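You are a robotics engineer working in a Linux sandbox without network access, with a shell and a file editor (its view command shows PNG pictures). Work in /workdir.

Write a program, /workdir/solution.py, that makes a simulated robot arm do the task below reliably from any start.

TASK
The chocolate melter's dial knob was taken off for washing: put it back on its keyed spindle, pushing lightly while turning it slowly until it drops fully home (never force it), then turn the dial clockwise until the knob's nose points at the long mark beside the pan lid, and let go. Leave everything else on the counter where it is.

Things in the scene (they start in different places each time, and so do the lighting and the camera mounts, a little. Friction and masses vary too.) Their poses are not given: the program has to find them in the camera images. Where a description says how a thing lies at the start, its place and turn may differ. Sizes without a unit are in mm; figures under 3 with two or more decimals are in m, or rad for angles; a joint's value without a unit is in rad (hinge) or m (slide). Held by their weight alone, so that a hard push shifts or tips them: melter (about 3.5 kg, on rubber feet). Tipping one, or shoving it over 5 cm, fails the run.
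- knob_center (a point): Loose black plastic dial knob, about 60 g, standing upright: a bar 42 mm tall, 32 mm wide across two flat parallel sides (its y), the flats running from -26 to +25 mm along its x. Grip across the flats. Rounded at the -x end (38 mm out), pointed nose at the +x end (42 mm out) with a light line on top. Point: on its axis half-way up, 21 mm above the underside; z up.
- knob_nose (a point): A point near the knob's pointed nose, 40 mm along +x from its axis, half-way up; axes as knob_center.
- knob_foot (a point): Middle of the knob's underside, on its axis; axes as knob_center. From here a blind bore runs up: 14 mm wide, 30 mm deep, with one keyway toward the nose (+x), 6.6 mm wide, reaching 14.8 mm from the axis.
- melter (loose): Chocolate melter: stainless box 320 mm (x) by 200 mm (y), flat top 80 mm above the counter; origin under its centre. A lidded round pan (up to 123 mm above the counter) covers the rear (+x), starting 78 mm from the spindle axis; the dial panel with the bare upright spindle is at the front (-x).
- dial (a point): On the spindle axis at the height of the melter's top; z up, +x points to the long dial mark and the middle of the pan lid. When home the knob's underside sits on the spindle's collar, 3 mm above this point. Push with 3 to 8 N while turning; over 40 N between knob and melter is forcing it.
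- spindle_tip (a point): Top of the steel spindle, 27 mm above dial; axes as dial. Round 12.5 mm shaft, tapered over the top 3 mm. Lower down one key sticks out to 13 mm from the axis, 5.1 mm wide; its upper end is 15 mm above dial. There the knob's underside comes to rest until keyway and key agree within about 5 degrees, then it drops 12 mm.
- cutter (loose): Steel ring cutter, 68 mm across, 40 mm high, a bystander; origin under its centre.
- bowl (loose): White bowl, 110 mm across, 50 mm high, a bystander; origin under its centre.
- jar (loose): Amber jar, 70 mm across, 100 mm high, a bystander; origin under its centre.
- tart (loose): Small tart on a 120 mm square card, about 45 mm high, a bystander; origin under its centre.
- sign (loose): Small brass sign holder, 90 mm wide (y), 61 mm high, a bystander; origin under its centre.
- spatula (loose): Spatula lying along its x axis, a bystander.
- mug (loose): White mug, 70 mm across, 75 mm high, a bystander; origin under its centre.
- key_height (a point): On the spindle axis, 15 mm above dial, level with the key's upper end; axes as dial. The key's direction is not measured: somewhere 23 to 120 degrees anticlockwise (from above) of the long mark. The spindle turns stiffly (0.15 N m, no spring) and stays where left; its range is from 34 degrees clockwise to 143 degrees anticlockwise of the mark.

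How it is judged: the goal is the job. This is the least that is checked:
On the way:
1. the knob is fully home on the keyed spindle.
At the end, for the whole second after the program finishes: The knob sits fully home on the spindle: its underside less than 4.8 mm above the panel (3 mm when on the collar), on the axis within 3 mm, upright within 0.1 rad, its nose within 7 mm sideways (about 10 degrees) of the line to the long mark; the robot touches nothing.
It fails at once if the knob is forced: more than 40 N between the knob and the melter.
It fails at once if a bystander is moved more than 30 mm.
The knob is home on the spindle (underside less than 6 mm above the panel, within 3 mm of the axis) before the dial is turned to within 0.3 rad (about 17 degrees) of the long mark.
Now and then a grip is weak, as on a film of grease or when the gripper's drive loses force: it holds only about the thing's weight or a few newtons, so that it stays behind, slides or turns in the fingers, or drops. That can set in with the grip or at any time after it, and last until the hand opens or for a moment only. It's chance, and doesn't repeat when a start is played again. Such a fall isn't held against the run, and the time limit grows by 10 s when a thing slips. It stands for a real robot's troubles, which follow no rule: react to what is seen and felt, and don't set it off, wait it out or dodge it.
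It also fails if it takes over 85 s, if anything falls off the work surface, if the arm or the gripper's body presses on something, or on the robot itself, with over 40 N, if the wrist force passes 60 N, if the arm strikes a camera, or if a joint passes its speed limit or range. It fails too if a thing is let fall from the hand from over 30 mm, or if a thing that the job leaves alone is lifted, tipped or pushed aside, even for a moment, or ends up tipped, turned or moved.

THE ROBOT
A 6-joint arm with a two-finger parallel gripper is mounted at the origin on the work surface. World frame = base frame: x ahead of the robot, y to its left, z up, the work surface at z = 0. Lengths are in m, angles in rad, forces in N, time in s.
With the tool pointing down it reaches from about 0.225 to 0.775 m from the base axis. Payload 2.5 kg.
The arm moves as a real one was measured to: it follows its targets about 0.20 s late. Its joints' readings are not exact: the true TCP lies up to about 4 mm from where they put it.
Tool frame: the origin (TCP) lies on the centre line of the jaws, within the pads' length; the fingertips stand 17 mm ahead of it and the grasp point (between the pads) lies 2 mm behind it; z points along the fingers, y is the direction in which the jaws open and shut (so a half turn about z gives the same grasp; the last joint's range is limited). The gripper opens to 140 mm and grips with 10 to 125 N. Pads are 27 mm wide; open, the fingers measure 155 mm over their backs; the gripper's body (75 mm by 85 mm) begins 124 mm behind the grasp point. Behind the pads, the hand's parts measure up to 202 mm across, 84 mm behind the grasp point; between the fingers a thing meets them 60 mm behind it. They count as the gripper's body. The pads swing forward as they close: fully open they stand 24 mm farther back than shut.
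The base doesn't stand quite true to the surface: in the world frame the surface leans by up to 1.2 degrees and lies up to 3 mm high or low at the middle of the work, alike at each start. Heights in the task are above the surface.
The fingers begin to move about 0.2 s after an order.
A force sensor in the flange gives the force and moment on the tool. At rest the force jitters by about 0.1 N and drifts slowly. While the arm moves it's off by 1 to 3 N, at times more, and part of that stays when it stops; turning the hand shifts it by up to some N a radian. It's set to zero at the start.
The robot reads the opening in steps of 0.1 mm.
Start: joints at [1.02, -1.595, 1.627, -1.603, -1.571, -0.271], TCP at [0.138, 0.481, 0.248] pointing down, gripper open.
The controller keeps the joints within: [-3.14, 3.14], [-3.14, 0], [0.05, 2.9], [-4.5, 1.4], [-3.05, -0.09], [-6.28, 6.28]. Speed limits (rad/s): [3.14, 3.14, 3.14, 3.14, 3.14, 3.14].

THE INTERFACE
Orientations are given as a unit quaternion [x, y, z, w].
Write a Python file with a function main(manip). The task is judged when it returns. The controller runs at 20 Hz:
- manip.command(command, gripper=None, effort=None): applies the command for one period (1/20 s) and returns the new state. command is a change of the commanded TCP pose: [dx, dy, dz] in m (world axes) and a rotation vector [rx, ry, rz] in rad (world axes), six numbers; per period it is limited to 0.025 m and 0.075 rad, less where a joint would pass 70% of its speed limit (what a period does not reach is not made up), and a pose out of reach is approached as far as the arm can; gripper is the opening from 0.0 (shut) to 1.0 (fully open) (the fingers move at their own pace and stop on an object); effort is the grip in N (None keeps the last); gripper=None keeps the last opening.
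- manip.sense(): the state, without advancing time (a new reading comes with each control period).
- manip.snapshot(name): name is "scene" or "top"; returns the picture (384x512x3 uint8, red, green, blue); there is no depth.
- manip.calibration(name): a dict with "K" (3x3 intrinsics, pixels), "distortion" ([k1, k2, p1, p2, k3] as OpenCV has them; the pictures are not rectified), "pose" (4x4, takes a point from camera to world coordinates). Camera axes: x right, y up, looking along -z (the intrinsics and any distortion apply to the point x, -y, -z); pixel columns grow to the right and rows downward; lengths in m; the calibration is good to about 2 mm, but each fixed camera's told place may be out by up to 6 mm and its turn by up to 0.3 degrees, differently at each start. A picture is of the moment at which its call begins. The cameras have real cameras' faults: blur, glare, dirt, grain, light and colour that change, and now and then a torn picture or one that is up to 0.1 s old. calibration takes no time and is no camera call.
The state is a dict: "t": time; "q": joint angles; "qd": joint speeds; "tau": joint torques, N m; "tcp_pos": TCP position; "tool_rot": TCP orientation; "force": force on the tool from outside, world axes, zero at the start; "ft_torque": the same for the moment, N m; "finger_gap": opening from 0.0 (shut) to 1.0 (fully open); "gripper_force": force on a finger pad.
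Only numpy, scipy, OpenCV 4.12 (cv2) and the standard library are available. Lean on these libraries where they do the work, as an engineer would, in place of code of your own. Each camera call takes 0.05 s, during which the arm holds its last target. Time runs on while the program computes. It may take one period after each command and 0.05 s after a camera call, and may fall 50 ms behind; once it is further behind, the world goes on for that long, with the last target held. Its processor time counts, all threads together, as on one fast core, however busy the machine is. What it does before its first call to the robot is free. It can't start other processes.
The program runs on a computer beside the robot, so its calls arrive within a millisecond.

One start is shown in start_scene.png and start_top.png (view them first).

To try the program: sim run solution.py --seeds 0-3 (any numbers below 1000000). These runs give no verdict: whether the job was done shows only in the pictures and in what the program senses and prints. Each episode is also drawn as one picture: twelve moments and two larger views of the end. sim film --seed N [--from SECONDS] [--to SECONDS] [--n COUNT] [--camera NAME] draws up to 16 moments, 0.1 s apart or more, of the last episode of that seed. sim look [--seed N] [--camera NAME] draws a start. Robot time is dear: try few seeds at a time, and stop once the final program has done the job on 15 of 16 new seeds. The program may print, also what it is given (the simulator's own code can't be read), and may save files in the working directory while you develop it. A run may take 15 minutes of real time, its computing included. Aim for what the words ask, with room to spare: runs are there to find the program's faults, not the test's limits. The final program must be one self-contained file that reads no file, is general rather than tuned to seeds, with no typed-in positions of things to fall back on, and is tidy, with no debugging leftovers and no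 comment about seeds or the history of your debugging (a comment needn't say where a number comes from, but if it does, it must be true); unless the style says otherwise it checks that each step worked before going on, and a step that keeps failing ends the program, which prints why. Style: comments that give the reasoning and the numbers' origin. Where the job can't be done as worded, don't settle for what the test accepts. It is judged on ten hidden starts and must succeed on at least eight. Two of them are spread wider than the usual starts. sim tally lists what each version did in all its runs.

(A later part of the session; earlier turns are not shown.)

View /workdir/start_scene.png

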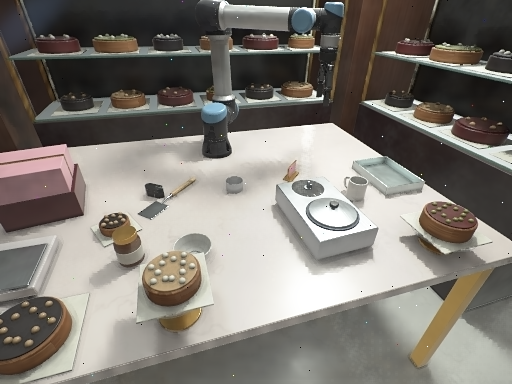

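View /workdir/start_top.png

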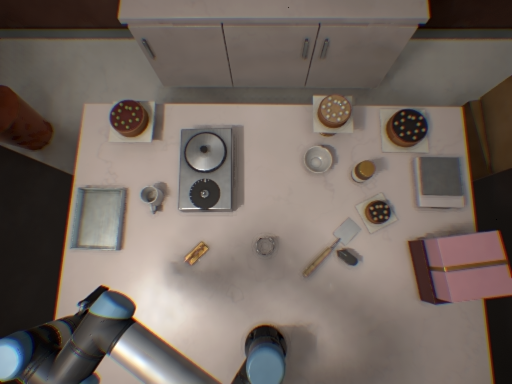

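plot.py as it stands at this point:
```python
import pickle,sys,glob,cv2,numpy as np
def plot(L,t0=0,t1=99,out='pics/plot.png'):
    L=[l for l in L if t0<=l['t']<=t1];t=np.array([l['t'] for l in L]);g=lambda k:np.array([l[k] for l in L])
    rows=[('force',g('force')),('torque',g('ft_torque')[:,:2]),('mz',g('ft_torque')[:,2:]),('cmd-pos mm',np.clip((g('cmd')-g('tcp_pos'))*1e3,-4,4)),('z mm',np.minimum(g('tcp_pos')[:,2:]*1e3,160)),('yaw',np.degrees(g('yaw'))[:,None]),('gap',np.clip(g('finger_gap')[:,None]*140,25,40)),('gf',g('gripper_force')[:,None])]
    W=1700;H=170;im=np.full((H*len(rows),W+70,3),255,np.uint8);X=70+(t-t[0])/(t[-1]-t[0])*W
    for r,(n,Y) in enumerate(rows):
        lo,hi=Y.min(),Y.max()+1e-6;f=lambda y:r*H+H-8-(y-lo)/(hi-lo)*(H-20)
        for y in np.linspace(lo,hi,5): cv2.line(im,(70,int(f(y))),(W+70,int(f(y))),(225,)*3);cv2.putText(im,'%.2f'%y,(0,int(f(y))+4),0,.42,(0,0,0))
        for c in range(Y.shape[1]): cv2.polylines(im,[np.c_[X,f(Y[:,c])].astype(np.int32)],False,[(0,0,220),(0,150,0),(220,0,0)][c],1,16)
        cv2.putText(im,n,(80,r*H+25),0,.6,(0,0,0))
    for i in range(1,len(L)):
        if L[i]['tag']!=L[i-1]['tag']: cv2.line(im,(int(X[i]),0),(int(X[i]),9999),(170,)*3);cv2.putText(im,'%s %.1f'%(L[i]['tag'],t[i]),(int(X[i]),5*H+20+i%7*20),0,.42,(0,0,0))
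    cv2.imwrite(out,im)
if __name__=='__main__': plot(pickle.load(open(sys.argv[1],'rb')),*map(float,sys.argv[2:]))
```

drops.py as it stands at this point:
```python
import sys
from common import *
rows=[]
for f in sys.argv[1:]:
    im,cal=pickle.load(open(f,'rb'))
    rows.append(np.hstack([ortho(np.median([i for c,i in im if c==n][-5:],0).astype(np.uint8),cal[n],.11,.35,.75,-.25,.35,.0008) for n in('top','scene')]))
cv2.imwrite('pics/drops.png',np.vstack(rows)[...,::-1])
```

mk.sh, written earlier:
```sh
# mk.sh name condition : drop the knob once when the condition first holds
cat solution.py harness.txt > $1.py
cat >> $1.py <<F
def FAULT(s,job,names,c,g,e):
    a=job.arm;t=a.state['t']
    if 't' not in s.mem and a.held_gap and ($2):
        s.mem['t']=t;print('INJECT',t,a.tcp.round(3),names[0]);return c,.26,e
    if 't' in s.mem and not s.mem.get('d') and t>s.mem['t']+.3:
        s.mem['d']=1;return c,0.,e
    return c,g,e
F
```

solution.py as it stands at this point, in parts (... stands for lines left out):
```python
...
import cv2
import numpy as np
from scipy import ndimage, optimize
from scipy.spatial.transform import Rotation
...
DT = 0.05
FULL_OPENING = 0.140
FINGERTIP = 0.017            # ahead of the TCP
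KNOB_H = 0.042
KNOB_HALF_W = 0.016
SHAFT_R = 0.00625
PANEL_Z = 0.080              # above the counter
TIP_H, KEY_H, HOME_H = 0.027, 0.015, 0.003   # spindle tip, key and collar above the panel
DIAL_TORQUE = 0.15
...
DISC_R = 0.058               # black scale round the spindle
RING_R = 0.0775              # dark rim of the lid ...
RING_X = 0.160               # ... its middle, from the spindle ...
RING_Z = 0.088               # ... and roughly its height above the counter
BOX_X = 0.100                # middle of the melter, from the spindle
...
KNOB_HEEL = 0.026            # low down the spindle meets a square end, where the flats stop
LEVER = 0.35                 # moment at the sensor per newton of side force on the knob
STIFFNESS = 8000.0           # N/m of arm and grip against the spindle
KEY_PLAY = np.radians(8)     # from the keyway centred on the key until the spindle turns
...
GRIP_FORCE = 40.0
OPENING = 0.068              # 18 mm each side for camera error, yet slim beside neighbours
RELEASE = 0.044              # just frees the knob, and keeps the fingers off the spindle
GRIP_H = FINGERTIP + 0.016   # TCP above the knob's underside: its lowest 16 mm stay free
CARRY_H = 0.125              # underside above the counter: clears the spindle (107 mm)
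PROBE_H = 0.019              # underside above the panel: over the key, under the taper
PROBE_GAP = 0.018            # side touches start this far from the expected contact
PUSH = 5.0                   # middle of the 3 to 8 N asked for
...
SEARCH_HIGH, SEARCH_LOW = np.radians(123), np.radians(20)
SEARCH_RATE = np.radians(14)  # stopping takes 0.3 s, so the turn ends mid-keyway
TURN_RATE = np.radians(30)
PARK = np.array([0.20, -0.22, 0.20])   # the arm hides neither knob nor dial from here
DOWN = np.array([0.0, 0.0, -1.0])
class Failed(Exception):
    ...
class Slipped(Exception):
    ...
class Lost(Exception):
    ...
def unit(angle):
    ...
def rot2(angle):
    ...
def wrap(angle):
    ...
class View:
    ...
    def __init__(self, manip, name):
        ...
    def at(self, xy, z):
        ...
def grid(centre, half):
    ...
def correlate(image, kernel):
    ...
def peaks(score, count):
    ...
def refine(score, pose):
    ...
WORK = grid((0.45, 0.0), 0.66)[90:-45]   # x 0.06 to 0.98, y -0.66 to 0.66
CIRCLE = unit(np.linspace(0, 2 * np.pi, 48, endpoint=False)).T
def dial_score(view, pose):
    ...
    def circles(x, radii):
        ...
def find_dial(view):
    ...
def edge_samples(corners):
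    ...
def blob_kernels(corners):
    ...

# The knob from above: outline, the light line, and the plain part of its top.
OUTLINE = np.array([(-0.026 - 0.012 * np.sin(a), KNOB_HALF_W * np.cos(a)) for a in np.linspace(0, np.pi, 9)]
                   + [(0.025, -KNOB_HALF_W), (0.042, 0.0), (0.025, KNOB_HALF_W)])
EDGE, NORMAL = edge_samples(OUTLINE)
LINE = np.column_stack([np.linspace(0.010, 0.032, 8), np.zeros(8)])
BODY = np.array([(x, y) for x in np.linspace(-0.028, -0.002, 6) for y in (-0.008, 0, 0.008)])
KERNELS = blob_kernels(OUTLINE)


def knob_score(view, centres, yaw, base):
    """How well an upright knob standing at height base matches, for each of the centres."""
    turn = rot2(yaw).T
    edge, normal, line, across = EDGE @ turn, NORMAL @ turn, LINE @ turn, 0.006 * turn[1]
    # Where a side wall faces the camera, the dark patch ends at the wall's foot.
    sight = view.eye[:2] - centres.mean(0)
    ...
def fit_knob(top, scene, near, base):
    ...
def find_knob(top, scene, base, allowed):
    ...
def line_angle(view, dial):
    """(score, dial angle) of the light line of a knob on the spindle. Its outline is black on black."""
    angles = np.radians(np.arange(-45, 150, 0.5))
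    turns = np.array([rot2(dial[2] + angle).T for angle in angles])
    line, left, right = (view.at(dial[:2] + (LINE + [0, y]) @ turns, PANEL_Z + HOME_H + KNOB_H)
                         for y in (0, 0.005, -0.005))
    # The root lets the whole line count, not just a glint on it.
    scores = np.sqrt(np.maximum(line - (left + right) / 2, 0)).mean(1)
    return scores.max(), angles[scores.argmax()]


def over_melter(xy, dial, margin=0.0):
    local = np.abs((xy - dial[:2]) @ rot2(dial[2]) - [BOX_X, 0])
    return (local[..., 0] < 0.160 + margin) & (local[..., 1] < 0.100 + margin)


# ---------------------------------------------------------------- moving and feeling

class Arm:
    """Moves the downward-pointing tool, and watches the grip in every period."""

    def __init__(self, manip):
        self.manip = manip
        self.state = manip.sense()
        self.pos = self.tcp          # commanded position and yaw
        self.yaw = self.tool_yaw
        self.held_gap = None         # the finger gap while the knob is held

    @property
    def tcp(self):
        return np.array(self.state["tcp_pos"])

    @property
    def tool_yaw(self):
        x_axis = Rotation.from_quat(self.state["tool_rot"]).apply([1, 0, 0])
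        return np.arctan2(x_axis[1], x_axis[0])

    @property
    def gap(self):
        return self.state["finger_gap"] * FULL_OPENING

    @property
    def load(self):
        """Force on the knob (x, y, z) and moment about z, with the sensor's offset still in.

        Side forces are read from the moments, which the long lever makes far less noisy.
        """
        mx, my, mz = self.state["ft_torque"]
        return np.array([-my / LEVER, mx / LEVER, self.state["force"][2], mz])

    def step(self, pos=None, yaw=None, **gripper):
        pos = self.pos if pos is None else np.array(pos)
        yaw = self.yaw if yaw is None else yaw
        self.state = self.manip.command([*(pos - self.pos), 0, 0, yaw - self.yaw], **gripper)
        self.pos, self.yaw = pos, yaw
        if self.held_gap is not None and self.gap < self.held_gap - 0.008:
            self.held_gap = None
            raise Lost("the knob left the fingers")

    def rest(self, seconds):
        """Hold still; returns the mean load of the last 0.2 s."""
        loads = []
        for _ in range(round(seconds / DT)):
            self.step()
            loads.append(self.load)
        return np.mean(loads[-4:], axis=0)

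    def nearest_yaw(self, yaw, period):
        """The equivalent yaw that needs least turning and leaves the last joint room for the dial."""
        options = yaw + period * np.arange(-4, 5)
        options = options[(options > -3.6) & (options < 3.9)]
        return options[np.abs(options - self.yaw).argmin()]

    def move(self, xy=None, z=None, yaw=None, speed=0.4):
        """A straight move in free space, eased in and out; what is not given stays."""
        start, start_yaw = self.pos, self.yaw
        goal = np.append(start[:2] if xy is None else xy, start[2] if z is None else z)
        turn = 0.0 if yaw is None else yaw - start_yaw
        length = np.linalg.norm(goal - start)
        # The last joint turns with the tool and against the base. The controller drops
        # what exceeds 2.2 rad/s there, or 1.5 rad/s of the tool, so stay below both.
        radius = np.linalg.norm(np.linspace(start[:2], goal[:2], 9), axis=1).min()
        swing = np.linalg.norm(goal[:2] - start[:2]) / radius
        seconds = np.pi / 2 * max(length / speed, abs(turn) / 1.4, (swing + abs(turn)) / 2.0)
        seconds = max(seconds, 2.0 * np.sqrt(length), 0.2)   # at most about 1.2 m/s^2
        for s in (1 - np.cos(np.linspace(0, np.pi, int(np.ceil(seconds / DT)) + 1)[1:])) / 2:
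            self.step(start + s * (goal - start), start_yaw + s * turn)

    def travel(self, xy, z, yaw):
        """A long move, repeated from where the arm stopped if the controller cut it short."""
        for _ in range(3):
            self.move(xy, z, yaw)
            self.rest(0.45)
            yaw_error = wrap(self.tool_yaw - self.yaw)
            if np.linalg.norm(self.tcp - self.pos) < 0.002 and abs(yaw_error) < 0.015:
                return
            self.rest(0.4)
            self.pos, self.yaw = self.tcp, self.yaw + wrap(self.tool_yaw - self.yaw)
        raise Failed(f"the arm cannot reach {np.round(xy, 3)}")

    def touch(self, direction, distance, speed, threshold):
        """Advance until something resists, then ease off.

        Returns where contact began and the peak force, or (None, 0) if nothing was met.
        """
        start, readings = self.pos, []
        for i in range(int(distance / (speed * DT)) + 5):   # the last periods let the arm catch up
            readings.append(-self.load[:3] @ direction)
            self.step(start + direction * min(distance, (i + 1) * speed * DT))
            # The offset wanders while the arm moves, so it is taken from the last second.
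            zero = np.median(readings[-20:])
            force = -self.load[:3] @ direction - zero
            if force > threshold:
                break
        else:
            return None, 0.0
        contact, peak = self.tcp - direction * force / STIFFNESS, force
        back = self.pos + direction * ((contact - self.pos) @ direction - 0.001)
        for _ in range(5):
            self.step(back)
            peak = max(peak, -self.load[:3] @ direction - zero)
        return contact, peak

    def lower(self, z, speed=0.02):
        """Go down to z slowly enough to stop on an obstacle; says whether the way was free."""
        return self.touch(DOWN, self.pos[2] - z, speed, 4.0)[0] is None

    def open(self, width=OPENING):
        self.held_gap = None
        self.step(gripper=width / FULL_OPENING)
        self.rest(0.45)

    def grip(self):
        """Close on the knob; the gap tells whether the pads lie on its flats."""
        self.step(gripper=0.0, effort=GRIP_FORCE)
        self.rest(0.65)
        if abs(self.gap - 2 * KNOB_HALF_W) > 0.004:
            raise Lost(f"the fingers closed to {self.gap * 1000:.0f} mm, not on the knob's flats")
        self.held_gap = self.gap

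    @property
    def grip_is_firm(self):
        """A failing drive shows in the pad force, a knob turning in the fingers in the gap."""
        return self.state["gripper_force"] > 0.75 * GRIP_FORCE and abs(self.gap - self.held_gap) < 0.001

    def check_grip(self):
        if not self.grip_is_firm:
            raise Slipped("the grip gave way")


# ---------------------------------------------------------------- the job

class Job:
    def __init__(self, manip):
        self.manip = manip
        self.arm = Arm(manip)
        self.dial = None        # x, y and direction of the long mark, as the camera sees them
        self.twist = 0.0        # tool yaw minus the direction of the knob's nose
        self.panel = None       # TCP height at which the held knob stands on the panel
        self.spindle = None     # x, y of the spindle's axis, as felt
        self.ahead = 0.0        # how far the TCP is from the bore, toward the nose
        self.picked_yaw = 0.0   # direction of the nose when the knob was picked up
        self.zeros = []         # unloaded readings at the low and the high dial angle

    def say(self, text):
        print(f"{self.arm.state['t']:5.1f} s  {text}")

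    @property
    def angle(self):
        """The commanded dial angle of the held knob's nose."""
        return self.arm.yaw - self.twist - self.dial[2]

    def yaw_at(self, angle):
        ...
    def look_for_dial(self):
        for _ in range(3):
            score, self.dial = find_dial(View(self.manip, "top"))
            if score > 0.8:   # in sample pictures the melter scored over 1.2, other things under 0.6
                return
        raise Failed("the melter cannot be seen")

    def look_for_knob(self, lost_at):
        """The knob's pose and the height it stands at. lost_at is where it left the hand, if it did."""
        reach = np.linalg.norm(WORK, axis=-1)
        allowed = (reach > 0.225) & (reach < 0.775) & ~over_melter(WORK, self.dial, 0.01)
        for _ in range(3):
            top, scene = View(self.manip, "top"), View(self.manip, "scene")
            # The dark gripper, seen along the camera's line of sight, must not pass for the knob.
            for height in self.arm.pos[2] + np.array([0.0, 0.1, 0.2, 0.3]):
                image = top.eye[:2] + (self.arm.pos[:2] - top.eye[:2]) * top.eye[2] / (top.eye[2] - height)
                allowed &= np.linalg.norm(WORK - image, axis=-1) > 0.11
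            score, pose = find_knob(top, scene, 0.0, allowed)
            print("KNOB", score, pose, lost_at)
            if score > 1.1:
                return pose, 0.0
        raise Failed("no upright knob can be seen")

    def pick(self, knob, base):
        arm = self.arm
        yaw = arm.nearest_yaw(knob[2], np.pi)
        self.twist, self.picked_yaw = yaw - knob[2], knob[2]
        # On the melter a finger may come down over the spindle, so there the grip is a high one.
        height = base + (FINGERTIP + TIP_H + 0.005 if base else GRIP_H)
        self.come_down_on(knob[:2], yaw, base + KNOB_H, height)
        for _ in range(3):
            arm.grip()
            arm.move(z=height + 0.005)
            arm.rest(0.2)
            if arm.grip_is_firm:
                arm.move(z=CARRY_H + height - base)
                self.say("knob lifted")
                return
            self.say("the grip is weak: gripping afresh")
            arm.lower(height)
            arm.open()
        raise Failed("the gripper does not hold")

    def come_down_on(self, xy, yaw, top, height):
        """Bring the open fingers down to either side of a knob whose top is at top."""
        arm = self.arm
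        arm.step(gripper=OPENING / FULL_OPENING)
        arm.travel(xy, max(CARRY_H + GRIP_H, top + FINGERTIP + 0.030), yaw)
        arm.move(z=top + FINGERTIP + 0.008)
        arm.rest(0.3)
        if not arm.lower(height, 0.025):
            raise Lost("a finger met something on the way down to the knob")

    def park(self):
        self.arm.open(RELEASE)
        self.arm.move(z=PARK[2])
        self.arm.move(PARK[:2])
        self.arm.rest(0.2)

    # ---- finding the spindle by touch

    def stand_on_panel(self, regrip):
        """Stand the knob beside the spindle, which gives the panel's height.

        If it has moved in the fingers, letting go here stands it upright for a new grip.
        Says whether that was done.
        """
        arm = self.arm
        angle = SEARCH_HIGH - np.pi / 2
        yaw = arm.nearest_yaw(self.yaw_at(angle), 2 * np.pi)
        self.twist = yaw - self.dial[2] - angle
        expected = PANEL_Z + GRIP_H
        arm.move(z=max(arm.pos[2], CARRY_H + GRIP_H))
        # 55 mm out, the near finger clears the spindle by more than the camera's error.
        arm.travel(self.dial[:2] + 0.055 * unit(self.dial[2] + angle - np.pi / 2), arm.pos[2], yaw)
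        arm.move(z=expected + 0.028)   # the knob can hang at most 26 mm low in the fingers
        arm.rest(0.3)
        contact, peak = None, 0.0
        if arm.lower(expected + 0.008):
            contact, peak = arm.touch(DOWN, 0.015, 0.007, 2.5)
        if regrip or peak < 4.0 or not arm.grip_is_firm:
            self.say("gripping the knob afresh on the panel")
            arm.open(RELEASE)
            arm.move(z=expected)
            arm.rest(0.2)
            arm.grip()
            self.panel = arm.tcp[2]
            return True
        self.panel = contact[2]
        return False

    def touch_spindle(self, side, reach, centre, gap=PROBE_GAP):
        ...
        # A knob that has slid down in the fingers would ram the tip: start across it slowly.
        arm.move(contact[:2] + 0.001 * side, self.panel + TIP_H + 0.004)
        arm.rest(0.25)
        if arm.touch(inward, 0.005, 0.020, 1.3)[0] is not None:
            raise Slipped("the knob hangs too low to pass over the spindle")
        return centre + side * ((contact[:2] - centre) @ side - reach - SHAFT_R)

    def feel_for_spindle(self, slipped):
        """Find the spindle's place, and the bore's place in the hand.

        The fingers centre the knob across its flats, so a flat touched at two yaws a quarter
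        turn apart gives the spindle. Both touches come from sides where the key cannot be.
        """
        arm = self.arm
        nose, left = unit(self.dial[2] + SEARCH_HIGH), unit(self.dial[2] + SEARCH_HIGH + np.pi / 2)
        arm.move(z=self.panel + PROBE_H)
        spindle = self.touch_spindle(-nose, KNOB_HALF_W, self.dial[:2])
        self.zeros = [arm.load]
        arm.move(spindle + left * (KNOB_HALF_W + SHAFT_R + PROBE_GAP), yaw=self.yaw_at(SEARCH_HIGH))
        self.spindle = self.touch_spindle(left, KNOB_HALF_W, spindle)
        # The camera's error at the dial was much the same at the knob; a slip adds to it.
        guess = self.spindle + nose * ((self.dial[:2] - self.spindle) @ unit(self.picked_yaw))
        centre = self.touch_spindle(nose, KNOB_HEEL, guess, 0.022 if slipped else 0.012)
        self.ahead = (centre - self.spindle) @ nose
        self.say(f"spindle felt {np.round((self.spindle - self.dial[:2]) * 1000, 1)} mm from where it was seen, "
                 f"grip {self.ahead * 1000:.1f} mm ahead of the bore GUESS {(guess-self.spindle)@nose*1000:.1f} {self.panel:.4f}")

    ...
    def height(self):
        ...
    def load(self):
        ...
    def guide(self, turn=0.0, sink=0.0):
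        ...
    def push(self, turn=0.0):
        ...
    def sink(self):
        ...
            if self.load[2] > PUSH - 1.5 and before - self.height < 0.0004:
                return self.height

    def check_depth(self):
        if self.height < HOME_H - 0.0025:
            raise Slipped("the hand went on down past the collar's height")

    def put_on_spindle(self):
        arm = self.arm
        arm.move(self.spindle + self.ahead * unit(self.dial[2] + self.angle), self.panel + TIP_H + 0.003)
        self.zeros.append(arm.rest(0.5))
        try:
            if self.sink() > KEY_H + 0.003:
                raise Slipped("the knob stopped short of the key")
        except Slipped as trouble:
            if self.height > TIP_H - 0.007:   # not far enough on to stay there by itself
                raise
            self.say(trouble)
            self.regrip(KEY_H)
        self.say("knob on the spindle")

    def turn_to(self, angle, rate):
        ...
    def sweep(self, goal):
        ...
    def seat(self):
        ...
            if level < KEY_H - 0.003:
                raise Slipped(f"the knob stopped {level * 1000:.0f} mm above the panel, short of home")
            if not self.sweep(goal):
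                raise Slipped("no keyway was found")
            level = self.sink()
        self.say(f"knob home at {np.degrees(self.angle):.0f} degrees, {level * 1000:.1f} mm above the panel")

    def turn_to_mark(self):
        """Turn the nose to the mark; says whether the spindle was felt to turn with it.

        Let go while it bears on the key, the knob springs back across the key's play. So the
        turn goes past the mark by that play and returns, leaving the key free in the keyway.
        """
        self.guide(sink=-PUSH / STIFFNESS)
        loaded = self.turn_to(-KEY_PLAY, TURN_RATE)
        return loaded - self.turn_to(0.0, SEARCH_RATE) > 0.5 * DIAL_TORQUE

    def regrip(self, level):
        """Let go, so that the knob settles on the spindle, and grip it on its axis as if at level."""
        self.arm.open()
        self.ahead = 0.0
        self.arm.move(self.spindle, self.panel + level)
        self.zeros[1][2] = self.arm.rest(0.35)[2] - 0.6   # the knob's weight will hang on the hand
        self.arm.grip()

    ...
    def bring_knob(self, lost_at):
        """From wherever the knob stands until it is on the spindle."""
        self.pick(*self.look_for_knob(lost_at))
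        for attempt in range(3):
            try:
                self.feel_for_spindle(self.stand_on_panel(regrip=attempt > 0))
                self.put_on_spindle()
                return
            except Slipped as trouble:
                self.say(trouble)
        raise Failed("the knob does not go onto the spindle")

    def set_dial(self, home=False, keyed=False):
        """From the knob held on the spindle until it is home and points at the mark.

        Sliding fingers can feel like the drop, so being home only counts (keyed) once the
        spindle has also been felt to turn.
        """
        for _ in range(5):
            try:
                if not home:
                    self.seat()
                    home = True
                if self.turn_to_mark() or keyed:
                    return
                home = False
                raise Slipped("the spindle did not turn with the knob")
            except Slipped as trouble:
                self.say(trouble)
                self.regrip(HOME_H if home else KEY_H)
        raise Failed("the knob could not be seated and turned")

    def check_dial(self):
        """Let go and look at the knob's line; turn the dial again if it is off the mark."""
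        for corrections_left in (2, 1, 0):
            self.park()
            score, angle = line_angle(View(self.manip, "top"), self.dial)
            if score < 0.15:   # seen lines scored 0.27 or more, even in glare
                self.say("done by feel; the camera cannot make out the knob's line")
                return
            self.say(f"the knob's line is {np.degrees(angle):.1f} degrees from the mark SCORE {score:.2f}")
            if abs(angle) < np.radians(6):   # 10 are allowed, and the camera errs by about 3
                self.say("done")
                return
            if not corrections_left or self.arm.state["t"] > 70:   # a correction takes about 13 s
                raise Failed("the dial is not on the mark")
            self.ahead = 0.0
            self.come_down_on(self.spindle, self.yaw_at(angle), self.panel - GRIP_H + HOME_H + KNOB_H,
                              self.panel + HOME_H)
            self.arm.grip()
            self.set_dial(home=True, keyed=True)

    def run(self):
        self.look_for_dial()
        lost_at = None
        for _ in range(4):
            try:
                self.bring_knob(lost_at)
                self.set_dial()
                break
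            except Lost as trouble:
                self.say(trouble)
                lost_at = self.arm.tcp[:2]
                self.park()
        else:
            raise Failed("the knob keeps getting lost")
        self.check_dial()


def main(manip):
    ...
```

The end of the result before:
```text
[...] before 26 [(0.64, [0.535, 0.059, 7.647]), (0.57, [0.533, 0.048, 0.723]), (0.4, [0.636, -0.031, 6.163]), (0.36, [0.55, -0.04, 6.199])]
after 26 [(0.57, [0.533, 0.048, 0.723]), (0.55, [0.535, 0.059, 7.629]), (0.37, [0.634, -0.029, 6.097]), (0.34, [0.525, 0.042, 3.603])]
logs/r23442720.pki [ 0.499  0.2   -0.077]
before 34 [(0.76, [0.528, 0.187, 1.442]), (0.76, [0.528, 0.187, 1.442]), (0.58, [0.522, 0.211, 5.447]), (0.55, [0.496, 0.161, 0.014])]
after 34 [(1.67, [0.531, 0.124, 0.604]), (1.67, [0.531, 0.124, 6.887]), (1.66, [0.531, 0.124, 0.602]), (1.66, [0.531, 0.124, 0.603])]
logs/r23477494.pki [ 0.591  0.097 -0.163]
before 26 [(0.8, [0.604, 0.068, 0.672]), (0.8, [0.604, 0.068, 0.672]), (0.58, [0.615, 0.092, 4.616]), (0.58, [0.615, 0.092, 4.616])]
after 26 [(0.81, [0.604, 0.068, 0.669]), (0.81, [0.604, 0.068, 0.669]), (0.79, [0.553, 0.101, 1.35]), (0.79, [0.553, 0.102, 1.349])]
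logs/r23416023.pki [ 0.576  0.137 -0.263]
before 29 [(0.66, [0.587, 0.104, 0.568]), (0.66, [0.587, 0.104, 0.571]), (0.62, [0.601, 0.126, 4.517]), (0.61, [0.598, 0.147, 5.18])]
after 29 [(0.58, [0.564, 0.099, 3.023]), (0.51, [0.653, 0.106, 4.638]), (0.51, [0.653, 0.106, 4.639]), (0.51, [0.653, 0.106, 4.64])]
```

```bash
cd /workdir; python3 - <<'E'
s=open('solution.py').read()
def rep(a,b):
    global s
    assert s.count(a)==1,a
    s=s.replace(a,b)
def between(a,b,new):
    global s
    i=s.index(a);j=s.index(b,i);s=s[:i]+new+s[j:]
rep('''            score, self.dial = find_dial(View(self.manip, "top"))
''','''            self.first_view = View(self.manip, "top")
            score, self.dial = find_dial(self.first_view)
''')
rep("        self.dial = None  ","        self.first_view = None  # the top picture with the melter still bare\n        self.opening = OPENING  # for coming down on the knob\n        self.dial = None  ")
rep('''            print("KNOB", score, pose, lost_at)
            if score > 1.1:
                return pose, 0.0
''','''            print("KNOB", score, pose, lost_at)
            if score > 1.1:   # in sample pictures the knob scored over 1.4, other things up to 1.0
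                return pose, 0.0
            if lost_at is not None:
                score, pose = find_knob_on_melter(top, scene, self.first_view, self.dial, lost_at)
                print("KNOBM", score, pose)
                if score > 0.55:
                    return pose, PANEL_Z
''')
between("def over_melter","\n\n# ------",'''def over_melter(xy, dial, margin=0.0):
    local = np.abs((xy - dial[:2]) @ rot2(dial[2]) - [BOX_X, 0])
    return (local[..., 0] < 0.160 + margin) & (local[..., 1] < 0.100 + margin)


def find_knob_on_melter(top, scene, bare, dial, near):
    """Look for a knob that fell on the panel close to a point.

    On the black scale it scores no better than the scale's own marks do, so what scored
    in the picture of the bare melter is discounted.
    """
    best = (-np.inf, None)
    for point in grid(near, 0.048)[::8, ::8].reshape(-1, 2):
        if over_melter(point, dial):
            score, pose = fit_knob(top, scene, point, PANEL_Z)
            score -= max(0.0, knob_score(bare, pose[None, :2], pose[2], PANEL_Z)[0])
            best = max(best, (score, pose), key=lambda fit: fit[0])
    return best
''')
rep('''            self.held_gap = None
            raise Lost("the knob left''','''            self.held_gap = None
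            self.step(pos - 0.015 * DOWN)   # or the shut fingers may press on the fallen knob
            raise Lost("the knob left''')
rep('''        arm.step(gripper=OPENING / FULL_OPENING)
        arm.travel''','''        arm.step(gripper=self.opening / FULL_OPENING)
        arm.travel''')
rep('''            raise Lost("a finger met''','''            self.opening += 0.016   # most likely the knob's top: allow for more camera error
            raise Lost("a finger met''')
rep('''    def park(self):
        self.arm.open(RELEASE)
''','''    def park(self):
        self.arm.open(max(RELEASE, self.arm.gap))
''')
rep("def travel(self, xy, z, yaw):","def travel(self, xy, z, yaw, speed=0.4):");rep("self.move(xy, z, yaw)\n","self.move(xy, z, yaw, speed)\n")
rep('''        # 55 mm out, the near finger clears the spindle by more than the camera's error.
''','''        # 55 mm out, the near finger clears the spindle by more than the camera's error.
        # The pace is gentle so that a knob that falls on the way is less apt to tumble.
''')
rep("arm.pos[2], yaw)\n        arm.move(z=expected + 0.028)","arm.pos[2], yaw, 0.25)\n        arm.move(z=expected + 0.028)")
rep("# seen lines scored 0.27 or more, even in glare","# a line barely visible to the eye scored 0.17")
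rep("if score < 0.15:","if score < 0.2:")
open('solution.py','w').write(s)
E
mv logs/* old
sh mk.sh fC "names[0]=='stand_on_panel' and a.tcp[2]<0.15 and a.pos[2]<.15"; sim run fC.py --seeds 6
sh mk.sh fD "names[0]=='touch_spindle' and job.angle>2"; sim run fD.py --seeds 7
sh mk.sh fE "names[0]=='sweep' and job.angle<2.05"; sim run fE.py --seeds 8
sh mk.sh fF "names[0]=='sink' and job.height<.010"; sim run fF.py --seeds 9
```

```text
seed 6: ran (70.97 s, 2.47 s of it while the program computed)
  peaks (forces smoothed over 0.04 s; joint_speed as a share of its limit): {'wrist_N': 22.68, 'joint_speed': 0.42}
  printed:
    KNOB 1.7960264384746552 [ 0.58998191 -0.24873192 -0.0428468 ] None
      9.7 s  knob lifted
    INJECT 13.2667 [0.525 0.151 0.148] stand_on_panel
     14.0 s  the knob left the fingers
    KNOB 0.8819542080163956 [0.34230509 0.35665736 5.6405673 ] [0.5256382  0.15193309]
    KNOBM 1.2770438492298126 [0.52352155 0.13806251 0.65134389]
     24.8 s  knob lifted
     27.4 s  gripping the knob afresh on the panel
     32.0 s  the grip gave way
     36.1 s  gripping the knob afresh on the panel
     53.2 s  spindle felt [ 3.  -1.4] mm from where it was seen, grip 0.0 mm ahead of the bore GUESS -1.5 0.1133
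     60.2 s  knob on the spindle
     60.2 s  knob home at 123 degrees, 3.7 mm above the panel
     69.4 s  the knob's line is -1.0 degrees from the mark SCORE 0.61
     69.4 s  done
    logs/r23604929.pk
seed 6 drawn, picture: /workdir/pics/film_33_6.png
1 run
seed 7: ran (33.24 s, 4.89 s of it while the program computed)
  peaks (forces smoothed over 0.04 s; joint_speed as a share of its limit): {'wrist_N': 5.23, 'joint_speed': 0.43}
  printed:
    KNOB 1.8691155910491943 [ 0.44240934 -0.36468122  3.88468547] None
      9.9 s  knob lifted
    INJECT 22.6417 [0.556 0.08  0.147] touch_spindle
     23.3 s  the knob left the fingers
    KNOB 0.9695612490177155 [0.37791543 0.33437101 5.93756514] [0.55466562 0.080032  ]
    KNOBM 0.40673375874757767 [0.6004221  0.09531894 3.57644816]
    KNOB 0.9686374068260193 [0.37792399 0.33431449 5.93644492] [0.55466562 0.080032  ]
    KNOBM 0.4015793055295944 [0.60043088 0.09526278 3.57432724]
    KNOB 0.96125128865242 [0.37726767 0.33429064 5.94815229] [0.55466562 0.080032  ]
    KNOBM 0.4073963835835457 [0.6004221  0.09531894 3.57644816]
     26.3 s  stopped: no upright knob can be seen
    logs/r23641151.pk
seed 7 drawn, picture: /workdir/pics/film_34_7.png
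1 run
seed 8: ran (56.93 s, 0.73 s of it while the program computed)
  peaks (forces smoothed over 0.04 s; joint_speed as a share of its limit): {'wrist_N': 7.8, 'joint_speed': 0.53}
  printed:
    KNOB 1.9888743162155151 [ 0.52530338 -0.16246323  3.18394166] None
      8.6 s  the grip is weak: gripping afresh
     10.7 s  the grip is weak: gripping afresh
     13.4 s  knob lifted
     34.4 s  spindle felt [-1.4 -0.3] mm from where it was seen, grip -1.6 mm ahead of the bore GUESS -1.4 0.1172
     39.0 s  knob on the spindle
    INJECT 39.4333 [0.462 0.147 0.131] sweep
     39.7 s  the grip gave way
     43.7 s  the spindle turns, so the key is in: letting the knob fall home
     47.0 s  knob home at 107 degrees, 3.3 mm above the panel
     55.4 s  done by feel; the camera cannot make out the knob's line
    logs/r23692952.pk
seed 8 drawn, picture: /workdir/pics/film_35_8.png
1 run
seed 9: ran (53.92 s, 0.72 s of it while the program computed)
  peaks (forces smoothed over 0.04 s; joint_speed as a share of its limit): {'wrist_N': 12.4, 'joint_speed': 0.43}
  printed:
    KNOB 2.001153528690338 [ 0.47108914 -0.21624035 -0.04379166] None
      9.4 s  knob lifted
     29.8 s  spindle felt [-7.  -3.8] mm from where it was seen, grip 7.6 mm ahead of the bore GUESS 6.8 0.1142
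     34.3 s  knob on the spindle
    INJECT 37.1667 [0.606 0.132 0.124] sink
     37.4 s  the grip gave way
     41.0 s  the spindle turns, so the key is in: letting the knob fall home
     44.2 s  knob home at 89 degrees, 3.2 mm above the panel
     52.4 s  the knob's line is 0.0 degrees from the mark SCORE 0.61
     52.4 s  done
    logs/r23732275.pk
seed 9 drawn, picture: /workdir/pics/film_36_9.png
1 run
```

```bash
cd /workdir; python3 plot.py logs/r23604929.pk 12 62; python3 drops.py logs/r23641151.pki logs/r23692952.pki; python3 - <<'E'
import pickle
L=pickle.load(open('logs/r23692952.pk','rb'))
print([(round(l['t'],2),round(l['finger_gap']*140,1),round(l['gripper_force'],1)) for l in L if 7.3<l['t']<13][::2])
E
```

View /workdir/pics/plot.png

View /workdir/pics/drops.png

```text
[(7.33, 67.9, 0.0), (7.43, 67.9, 0.0), (7.53, 67.9, 0.0), (7.63, 67.9, 0.0), (7.73, 67.9, 0.0), (7.83, 45.6, 0.0), (7.93, 30.2, 40.7), (8.03, 30.2, 40.8), (8.13, 30.2, 40.8), (8.23, 30.8, 27.1), (8.33, 30.8, 24.6), (8.43, 30.8, 24.5), (8.53, 30.8, 24.5), (8.63, 30.8, 24.5), (8.73, 30.8, 24.5), (8.83, 30.8, 24.5), (8.93, 30.8, 24.5), (9.03, 30.8, 24.5), (9.13, 30.8, 24.5), (9.23, 30.8, 24.5), (9.33, 40.8, 0.0), (9.43, 65.6, 0.0), (9.53, 67.9, 0.0), (9.63, 67.9, 0.0), (9.73, 67.9, 0.0), (9.83, 58.1, 0.0), (9.93, 33.2, 0.0), (10.03, 30.2, 40.8), (10.13, 30.2, 40.8), (10.23, 30.8, 25.3), (10.33, 31.1, 19.1), (10.43, 31.1, 18.9), (10.53, 31.1, 18.9), (10.63, 31.1, 18.9), (10.73, 31.1, 18.9), (10.83, 31.1, 18.9), (10.93, 31.1, 18.9), (11.03, 31.1, 18.9), (11.13, 31.1, 18.9), (11.23, 31.1, 18.9), (11.33, 31.1, 19.1), (11.43, 53.5, 0.0), (11.53, 67.9, 0.0), (11.63, 67.9, 0.0), (11.73, 67.9, 0.0), (11.83, 67.9, 0.0), (11.93, 45.6, 0.0), (12.03, 30.2, 40.6), (12.13, 30.2, 40.7), (12.23, 30.2, 40.7), (12.33, 30.2, 40.7), (12.43, 30.2, 40.6), (12.53, 30.2, 40.4), (12.63, 30.2, 40.4), (12.73, 30.2, 40.4), (12.83, 30.2, 40.4), (12.93, 30.2, 40.4)]
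```

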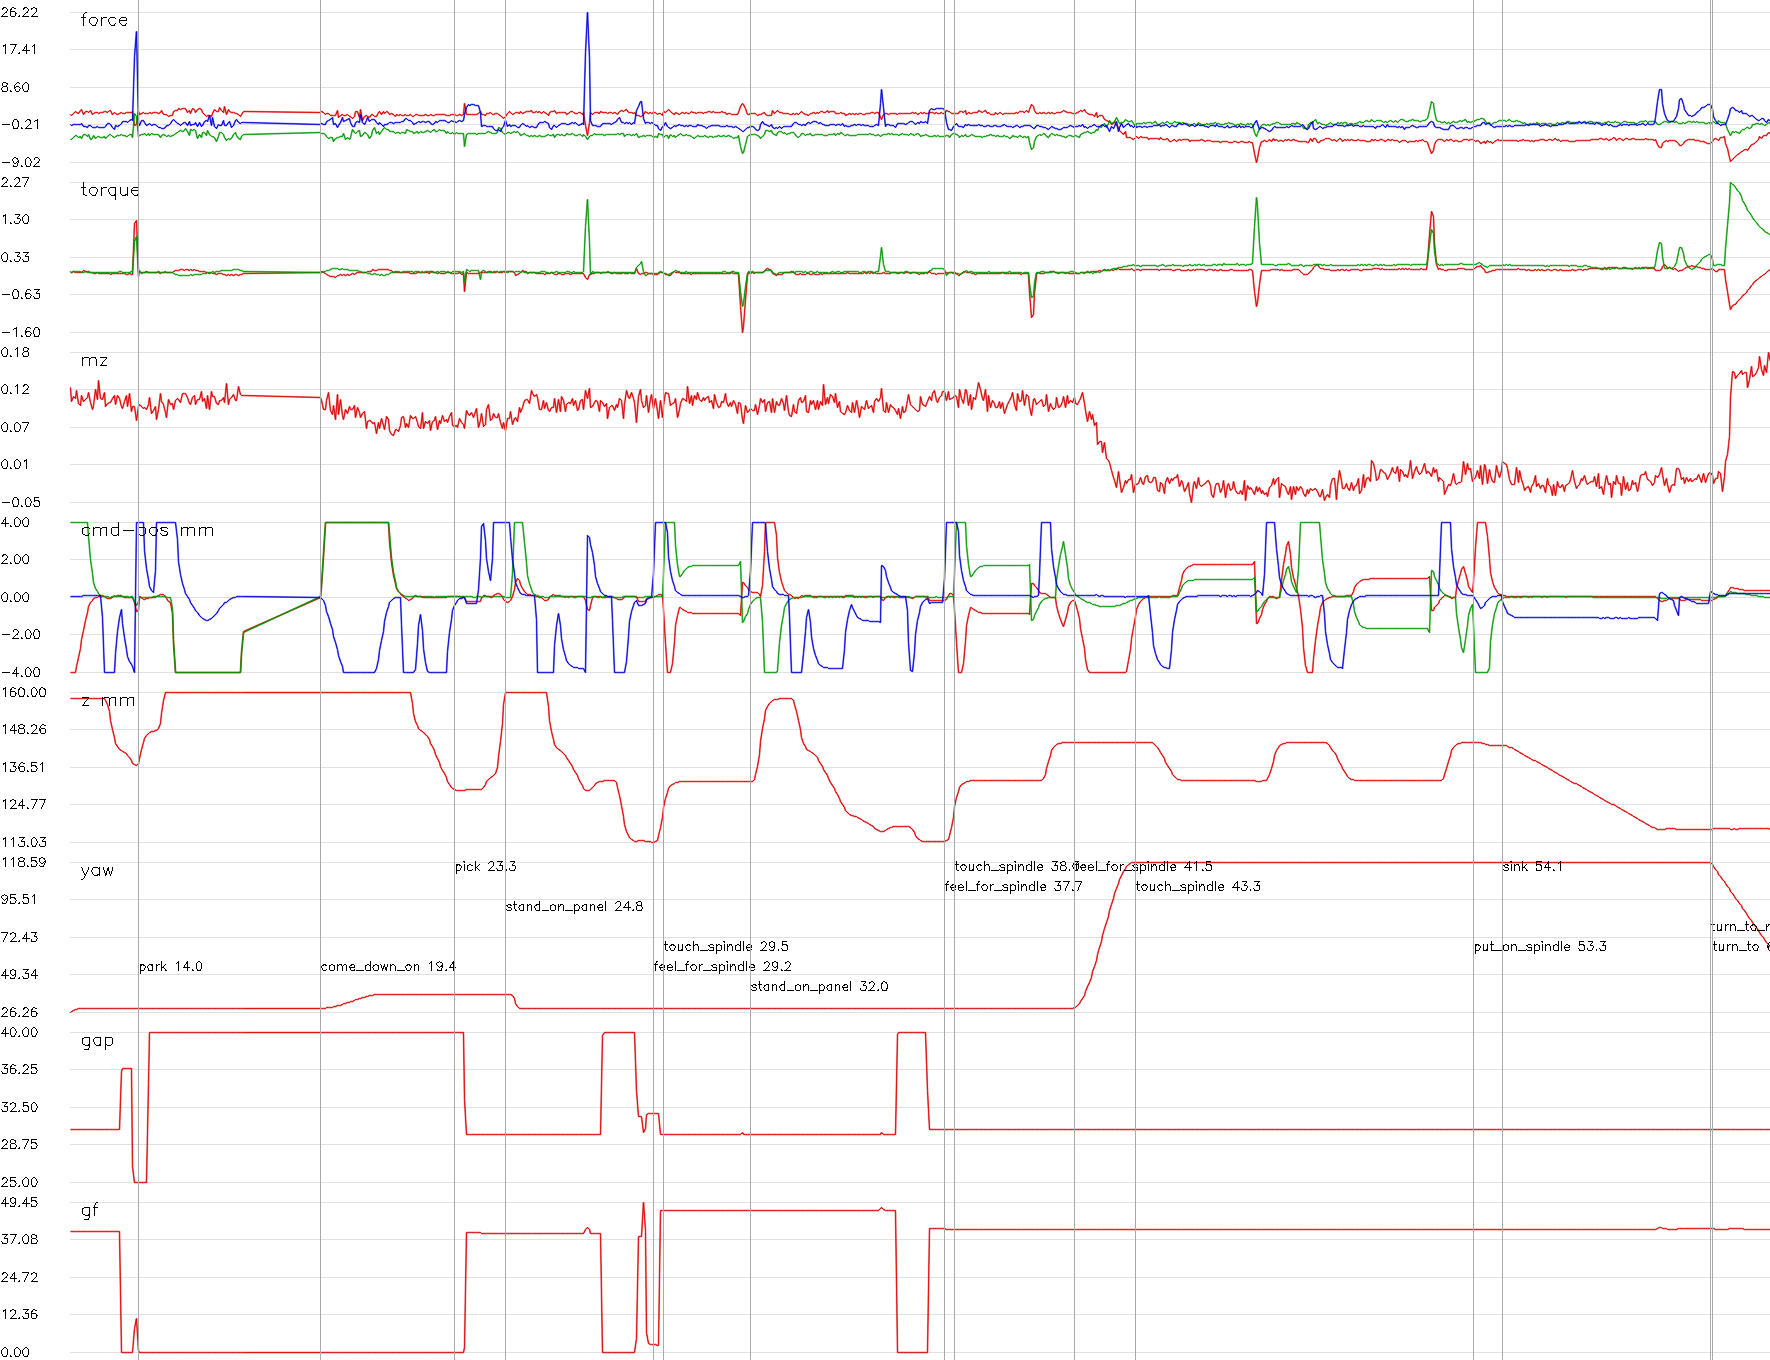

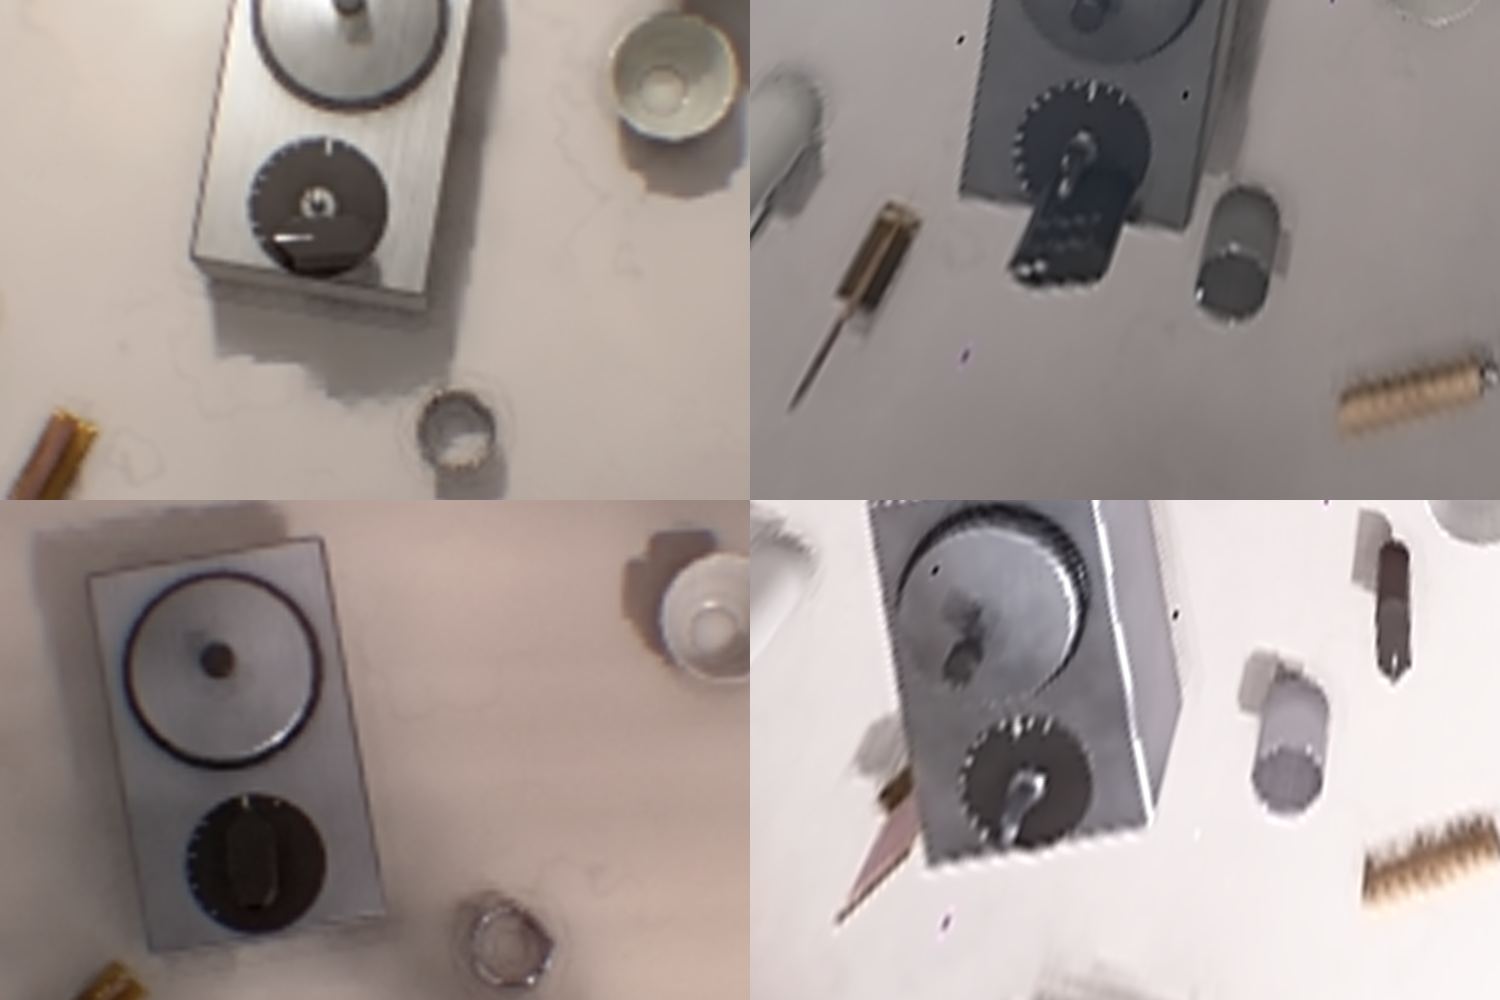

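```bash
cd /workdir; python3 - <<'E'
s=open('solution.py').read()
def rep(a,b):
    global s
    assert s.count(a)==1,a
    s=s.replace(a,b)
def between(a,b,new):
    global s
    i=s.index(a);j=s.index(b,i);s=s[:i]+new+s[j:]
rep('''            self.first_view = View(self.manip, "top")
            score, self.dial = find_dial(self.first_view)
''','''            score, self.dial = find_dial(View(self.manip, "top"))
''')
rep("        self.first_view = None  # the top picture with the melter still bare\n","")
rep("        self.panel = None  ","        self.grip_h = GRIP_H    # TCP above the held knob's underside\n        self.panel = None  ")
between("def find_knob_on_melter","\n\n# ------",'''def find_knob_on_melter(top, scene, dial, near):
    """Look for a knob that fell on the melter's top close to a point."""
    points = grid(near, 0.048)[::8, ::8].reshape(-1, 2)   # 24 mm apart, the span of one fit
    fits = [fit_knob(top, scene, point, PANEL_Z) for point in points if over_melter(point, dial)]
    return max(fits, key=lambda fit: fit[0], default=(0.0, None))
''')
between('            print("KNOB"','        raise Failed("no upright','''            if score > KNOB_SEEN:
                return pose, 0.0
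            if lost_at is not None:
                score, pose = find_knob_on_melter(top, scene, self.dial, lost_at[:2])
                if score > KNOB_SEEN:
                    return pose, PANEL_Z
                if np.linalg.norm(lost_at[:2] - self.dial[:2]) < DISC_R + KNOB_HALF_W:
                    self.say("the knob does not show on the black scale: feeling for it where it fell")
                    return lost_at, PANEL_Z
''')
rep("lost_at is where it left the hand, if it did.","lost_at is its last pose in the hand, if any.")
rep("KERNELS = blob_kernels(OUTLINE)\n","KERNELS = blob_kernels(OUTLINE)\nKNOB_SEEN = 1.1   # in sample pictures the knob's fit scored over 1.4, other things about 1.0 at most\n")
rep("lost_at = self.arm.tcp[:2]","lost_at = np.append(self.arm.tcp[:2], self.arm.yaw - self.twist)")
between("    def grip(self)","    @property\n    def grip_is",'''    def grip(self):
        """Close on the knob; the gap tells whether the pads lie on its flats."""
        for _ in range(4):
            self.step(gripper=0.0, effort=GRIP_FORCE)
            self.rest(0.65)
            if abs(self.gap - 2 * KNOB_HALF_W) > 0.004:
                raise Lost(f"the fingers closed to {self.gap * 1000:.0f} mm, not on the knob's flats")
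            self.held_gap = self.gap
            if self.grip_is_firm:
                return
            self.say("the grip is weak: gripping afresh")
            self.open(RELEASE)
        raise Failed("the gripper does not build up its force")

''')
rep('''    def say(self, text):
        print(f"{self.arm.state['t']:5.1f} s  {text}")

''','')
rep('''    def step(self, pos''','''    def say(self, text):
        print(f"{self.state['t']:5.1f} s  {text}")

    def step(self, pos''')
rep("        self.arm = Arm(manip)\n","        self.arm = Arm(manip)\n        self.say = self.arm.say\n")
between("        height = base + (FINGERTIP","    def come_down_on",'''        self.grip_h = FINGERTIP + TIP_H + 0.005 if base else GRIP_H
        height = base + self.grip_h
        self.come_down_on(knob[:2], yaw, base + KNOB_H, height)
        for _ in range(4):
            arm.grip()
            arm.move(z=height + 0.005)   # a trial lift, from which a fall does no harm
            arm.rest(0.2)
            if arm.grip_is_firm:
                arm.move(z=CARRY_H + self.grip_h)
                self.say("knob lifted")
                return
            self.say("the grip gave way on lifting: gripping afresh")
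            arm.lower(height, 0.010)
            arm.open(RELEASE)
        raise Failed("the gripper does not hold")

''')
rep("arm.lower(height, 0.025)","arm.lower(height)")
rep("        expected = PANEL_Z + GRIP_H\n        arm.move(z=max(arm.pos[2], CARRY_H + GRIP_H))","        expected = PANEL_Z + self.grip_h\n        arm.move(z=CARRY_H + self.grip_h)")
rep("arm.lower(expected + 0.008)","arm.lower(expected + 0.008, 0.015)")
rep("if regrip or peak < 4.0 or","if regrip or self.grip_h != GRIP_H or peak < 4.0 or")
rep('''            arm.move(z=expected)
''','''            self.grip_h = GRIP_H
            arm.move(z=PANEL_Z + GRIP_H)
''')
rep("self.panel = arm.tcp[2]\n","self.panel = arm.tcp[2] + 3.0 / STIFFNESS   # closing, the pads press down with about 3 N\n")
rep(' GUESS {(guess-self.spindle)@nose*1000:.1f} {self.panel:.4f}','');rep(' SCORE {score:.2f}','')
rep("np.arange(-45, 150, 0.5)","np.arange(-30, 30.1, 0.5)")
rep('''"""(score, dial angle) of the light line of a knob on the spindle. Its outline is black on black."""''','''"""(score, dial angle) of the knob's light line near the mark. Its outline is black on black."""''')
rep('''        raise Failed("the knob could not be seated''','''        self.park()
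        raise Failed("the knob could not be seated''')
rep("def open(self, width=OPENING):","def open(self, width=RELEASE):")
s=s.replace("open(RELEASE)","open()")
rep('''        self.arm.open()
        self.ahead = 0.0''','''        self.arm.open(OPENING)
        self.ahead = 0.0''')
open('solution.py','w').write(s)
E
mv logs/* old
sh mk.sh fD "names[0]=='touch_spindle' and job.angle>2"; sim run fD.py --seeds 7
sh mk.sh fA "names[0]=='pick' and a.tcp[2]>.045"; sim run fA.py --seeds 10
cat solution.py harness.txt > fG.py; cat >> fG.py <<'E'
def FAULT(s,job,names,c,g,e):
    if 'turn_to_mark' in names and not s.mem: s.mem['a']=1; job.twist+=.22; print('INJECT yaw error')
    if 'park' in names and len(s.mem)==1: s.mem['b']=1; job.twist-=.22
    return c,g,e
E
sim run fG.py --seeds 11
cat solution.py harness.txt > fH.py; cat >> fH.py <<'E'
def FAULT(s,job,names,c,g,e):
    if 'feel_for_spindle' in names and job.spindle is not None and not s.mem and job.arm.pos[2]<job.panel+.0195: s.mem['a']=1; job.spindle=job.spindle+.007*unit(job.dial[2]+SEARCH_HIGH+np.pi/2); print('INJECT miss')
    if names[0]=='put_on_spindle' and len(s.mem)==1: s.mem['b']=1; job.spindle=job.spindle+[.006,.006]
    return c,g,e
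E
sim run fH.py --seeds 12
```

```text
seed 7: stopped at 95.01 s: out of time (95.01 s, 2.13 s of it while the program computed)
  peaks (forces smoothed over 0.04 s; joint_speed as a share of its limit): {'wrist_N': 9.27, 'joint_speed': 0.57}
  printed:
     10.2 s  knob lifted
    INJECT 23.2333 [0.556 0.08  0.147] touch_spindle
     23.9 s  the knob left the fingers
     26.9 s  the knob does not show on the black scale: feeling for it where it fell
     37.5 s  knob lifted
     43.7 s  gripping the knob afresh on the panel
     61.7 s  spindle felt [ 1.1 -0.6] mm from where it was seen, grip -4.6 mm ahead of the bore
     65.5 s  the knob stopped short of the key
     67.2 s  knob on the spindle
     88.0 s  the knob stopped 6 mm above the panel, short of home
     91.0 s  the spindle turns, so the key is in: letting the knob fall home
    logs/r23899016.pk
seed 7 drawn, picture: /workdir/pics/film_37_7.png
1 run
seed 10: ran (17.03 s, 2.63 s of it while the program computed)
  peaks (forces smoothed over 0.04 s; joint_speed as a share of its limit): {'wrist_N': 5.23, 'joint_speed': 0.57}
  printed:
    INJECT 9.225 [ 0.526 -0.147  0.05 ] pick
      9.6 s  knob lifted
      9.9 s  the knob left the fingers
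     12.3 s  stopped: no upright knob can be seen
    logs/r23926590.pk
seed 10 drawn, picture: /workdir/pics/film_38_10.png
1 run
seed 11: ran (63.57 s, 0.77 s of it while the program computed)
  peaks (forces smoothed over 0.04 s; joint_speed as a share of its limit): {'wrist_N': 9.67, 'joint_speed': 0.43}
  printed:
      8.6 s  the grip is weak: gripping afresh
     10.9 s  knob lifted
     31.2 s  spindle felt [ 6.9 -2.7] mm from where it was seen, grip -4.3 mm ahead of the bore
     35.8 s  knob on the spindle
     44.7 s  knob home at 41 degrees, 2.8 mm above the panel
    INJECT yaw error
     50.3 s  the knob's line is 13.0 degrees from the mark
     55.8 s  the grip is weak: gripping afresh
     62.0 s  the knob's line is -1.0 degrees from the mark
     62.0 s  done
    logs/r23989383.pk
seed 11 drawn, picture: /workdir/pics/film_39_11.png
1 run
seed 12: ran (77.93 s, 0.78 s of it while the program computed)
  peaks (forces smoothed over 0.04 s; joint_speed as a share of its limit): {'wrist_N': 6.81, 'joint_speed': 0.45}
  printed:
      9.9 s  knob lifted
    INJECT miss
     31.3 s  spindle felt [-7.8 -8.4] mm from where it was seen, grip -5.7 mm ahead of the bore
     34.6 s  the knob stopped short of the key
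     40.3 s  gripping the knob afresh on the panel
     57.0 s  spindle felt [-0.6 -6.2] mm from where it was seen, grip -4.7 mm ahead of the bore
     61.5 s  knob on the spindle
     68.9 s  knob home at 62 degrees, 3.2 mm above the panel
     76.3 s  the knob's line is -1.0 degrees from the mark
     76.3 s  done
    logs/r24060357.pk
seed 12 drawn, picture: /workdir/pics/film_40_12.png
1 run
```

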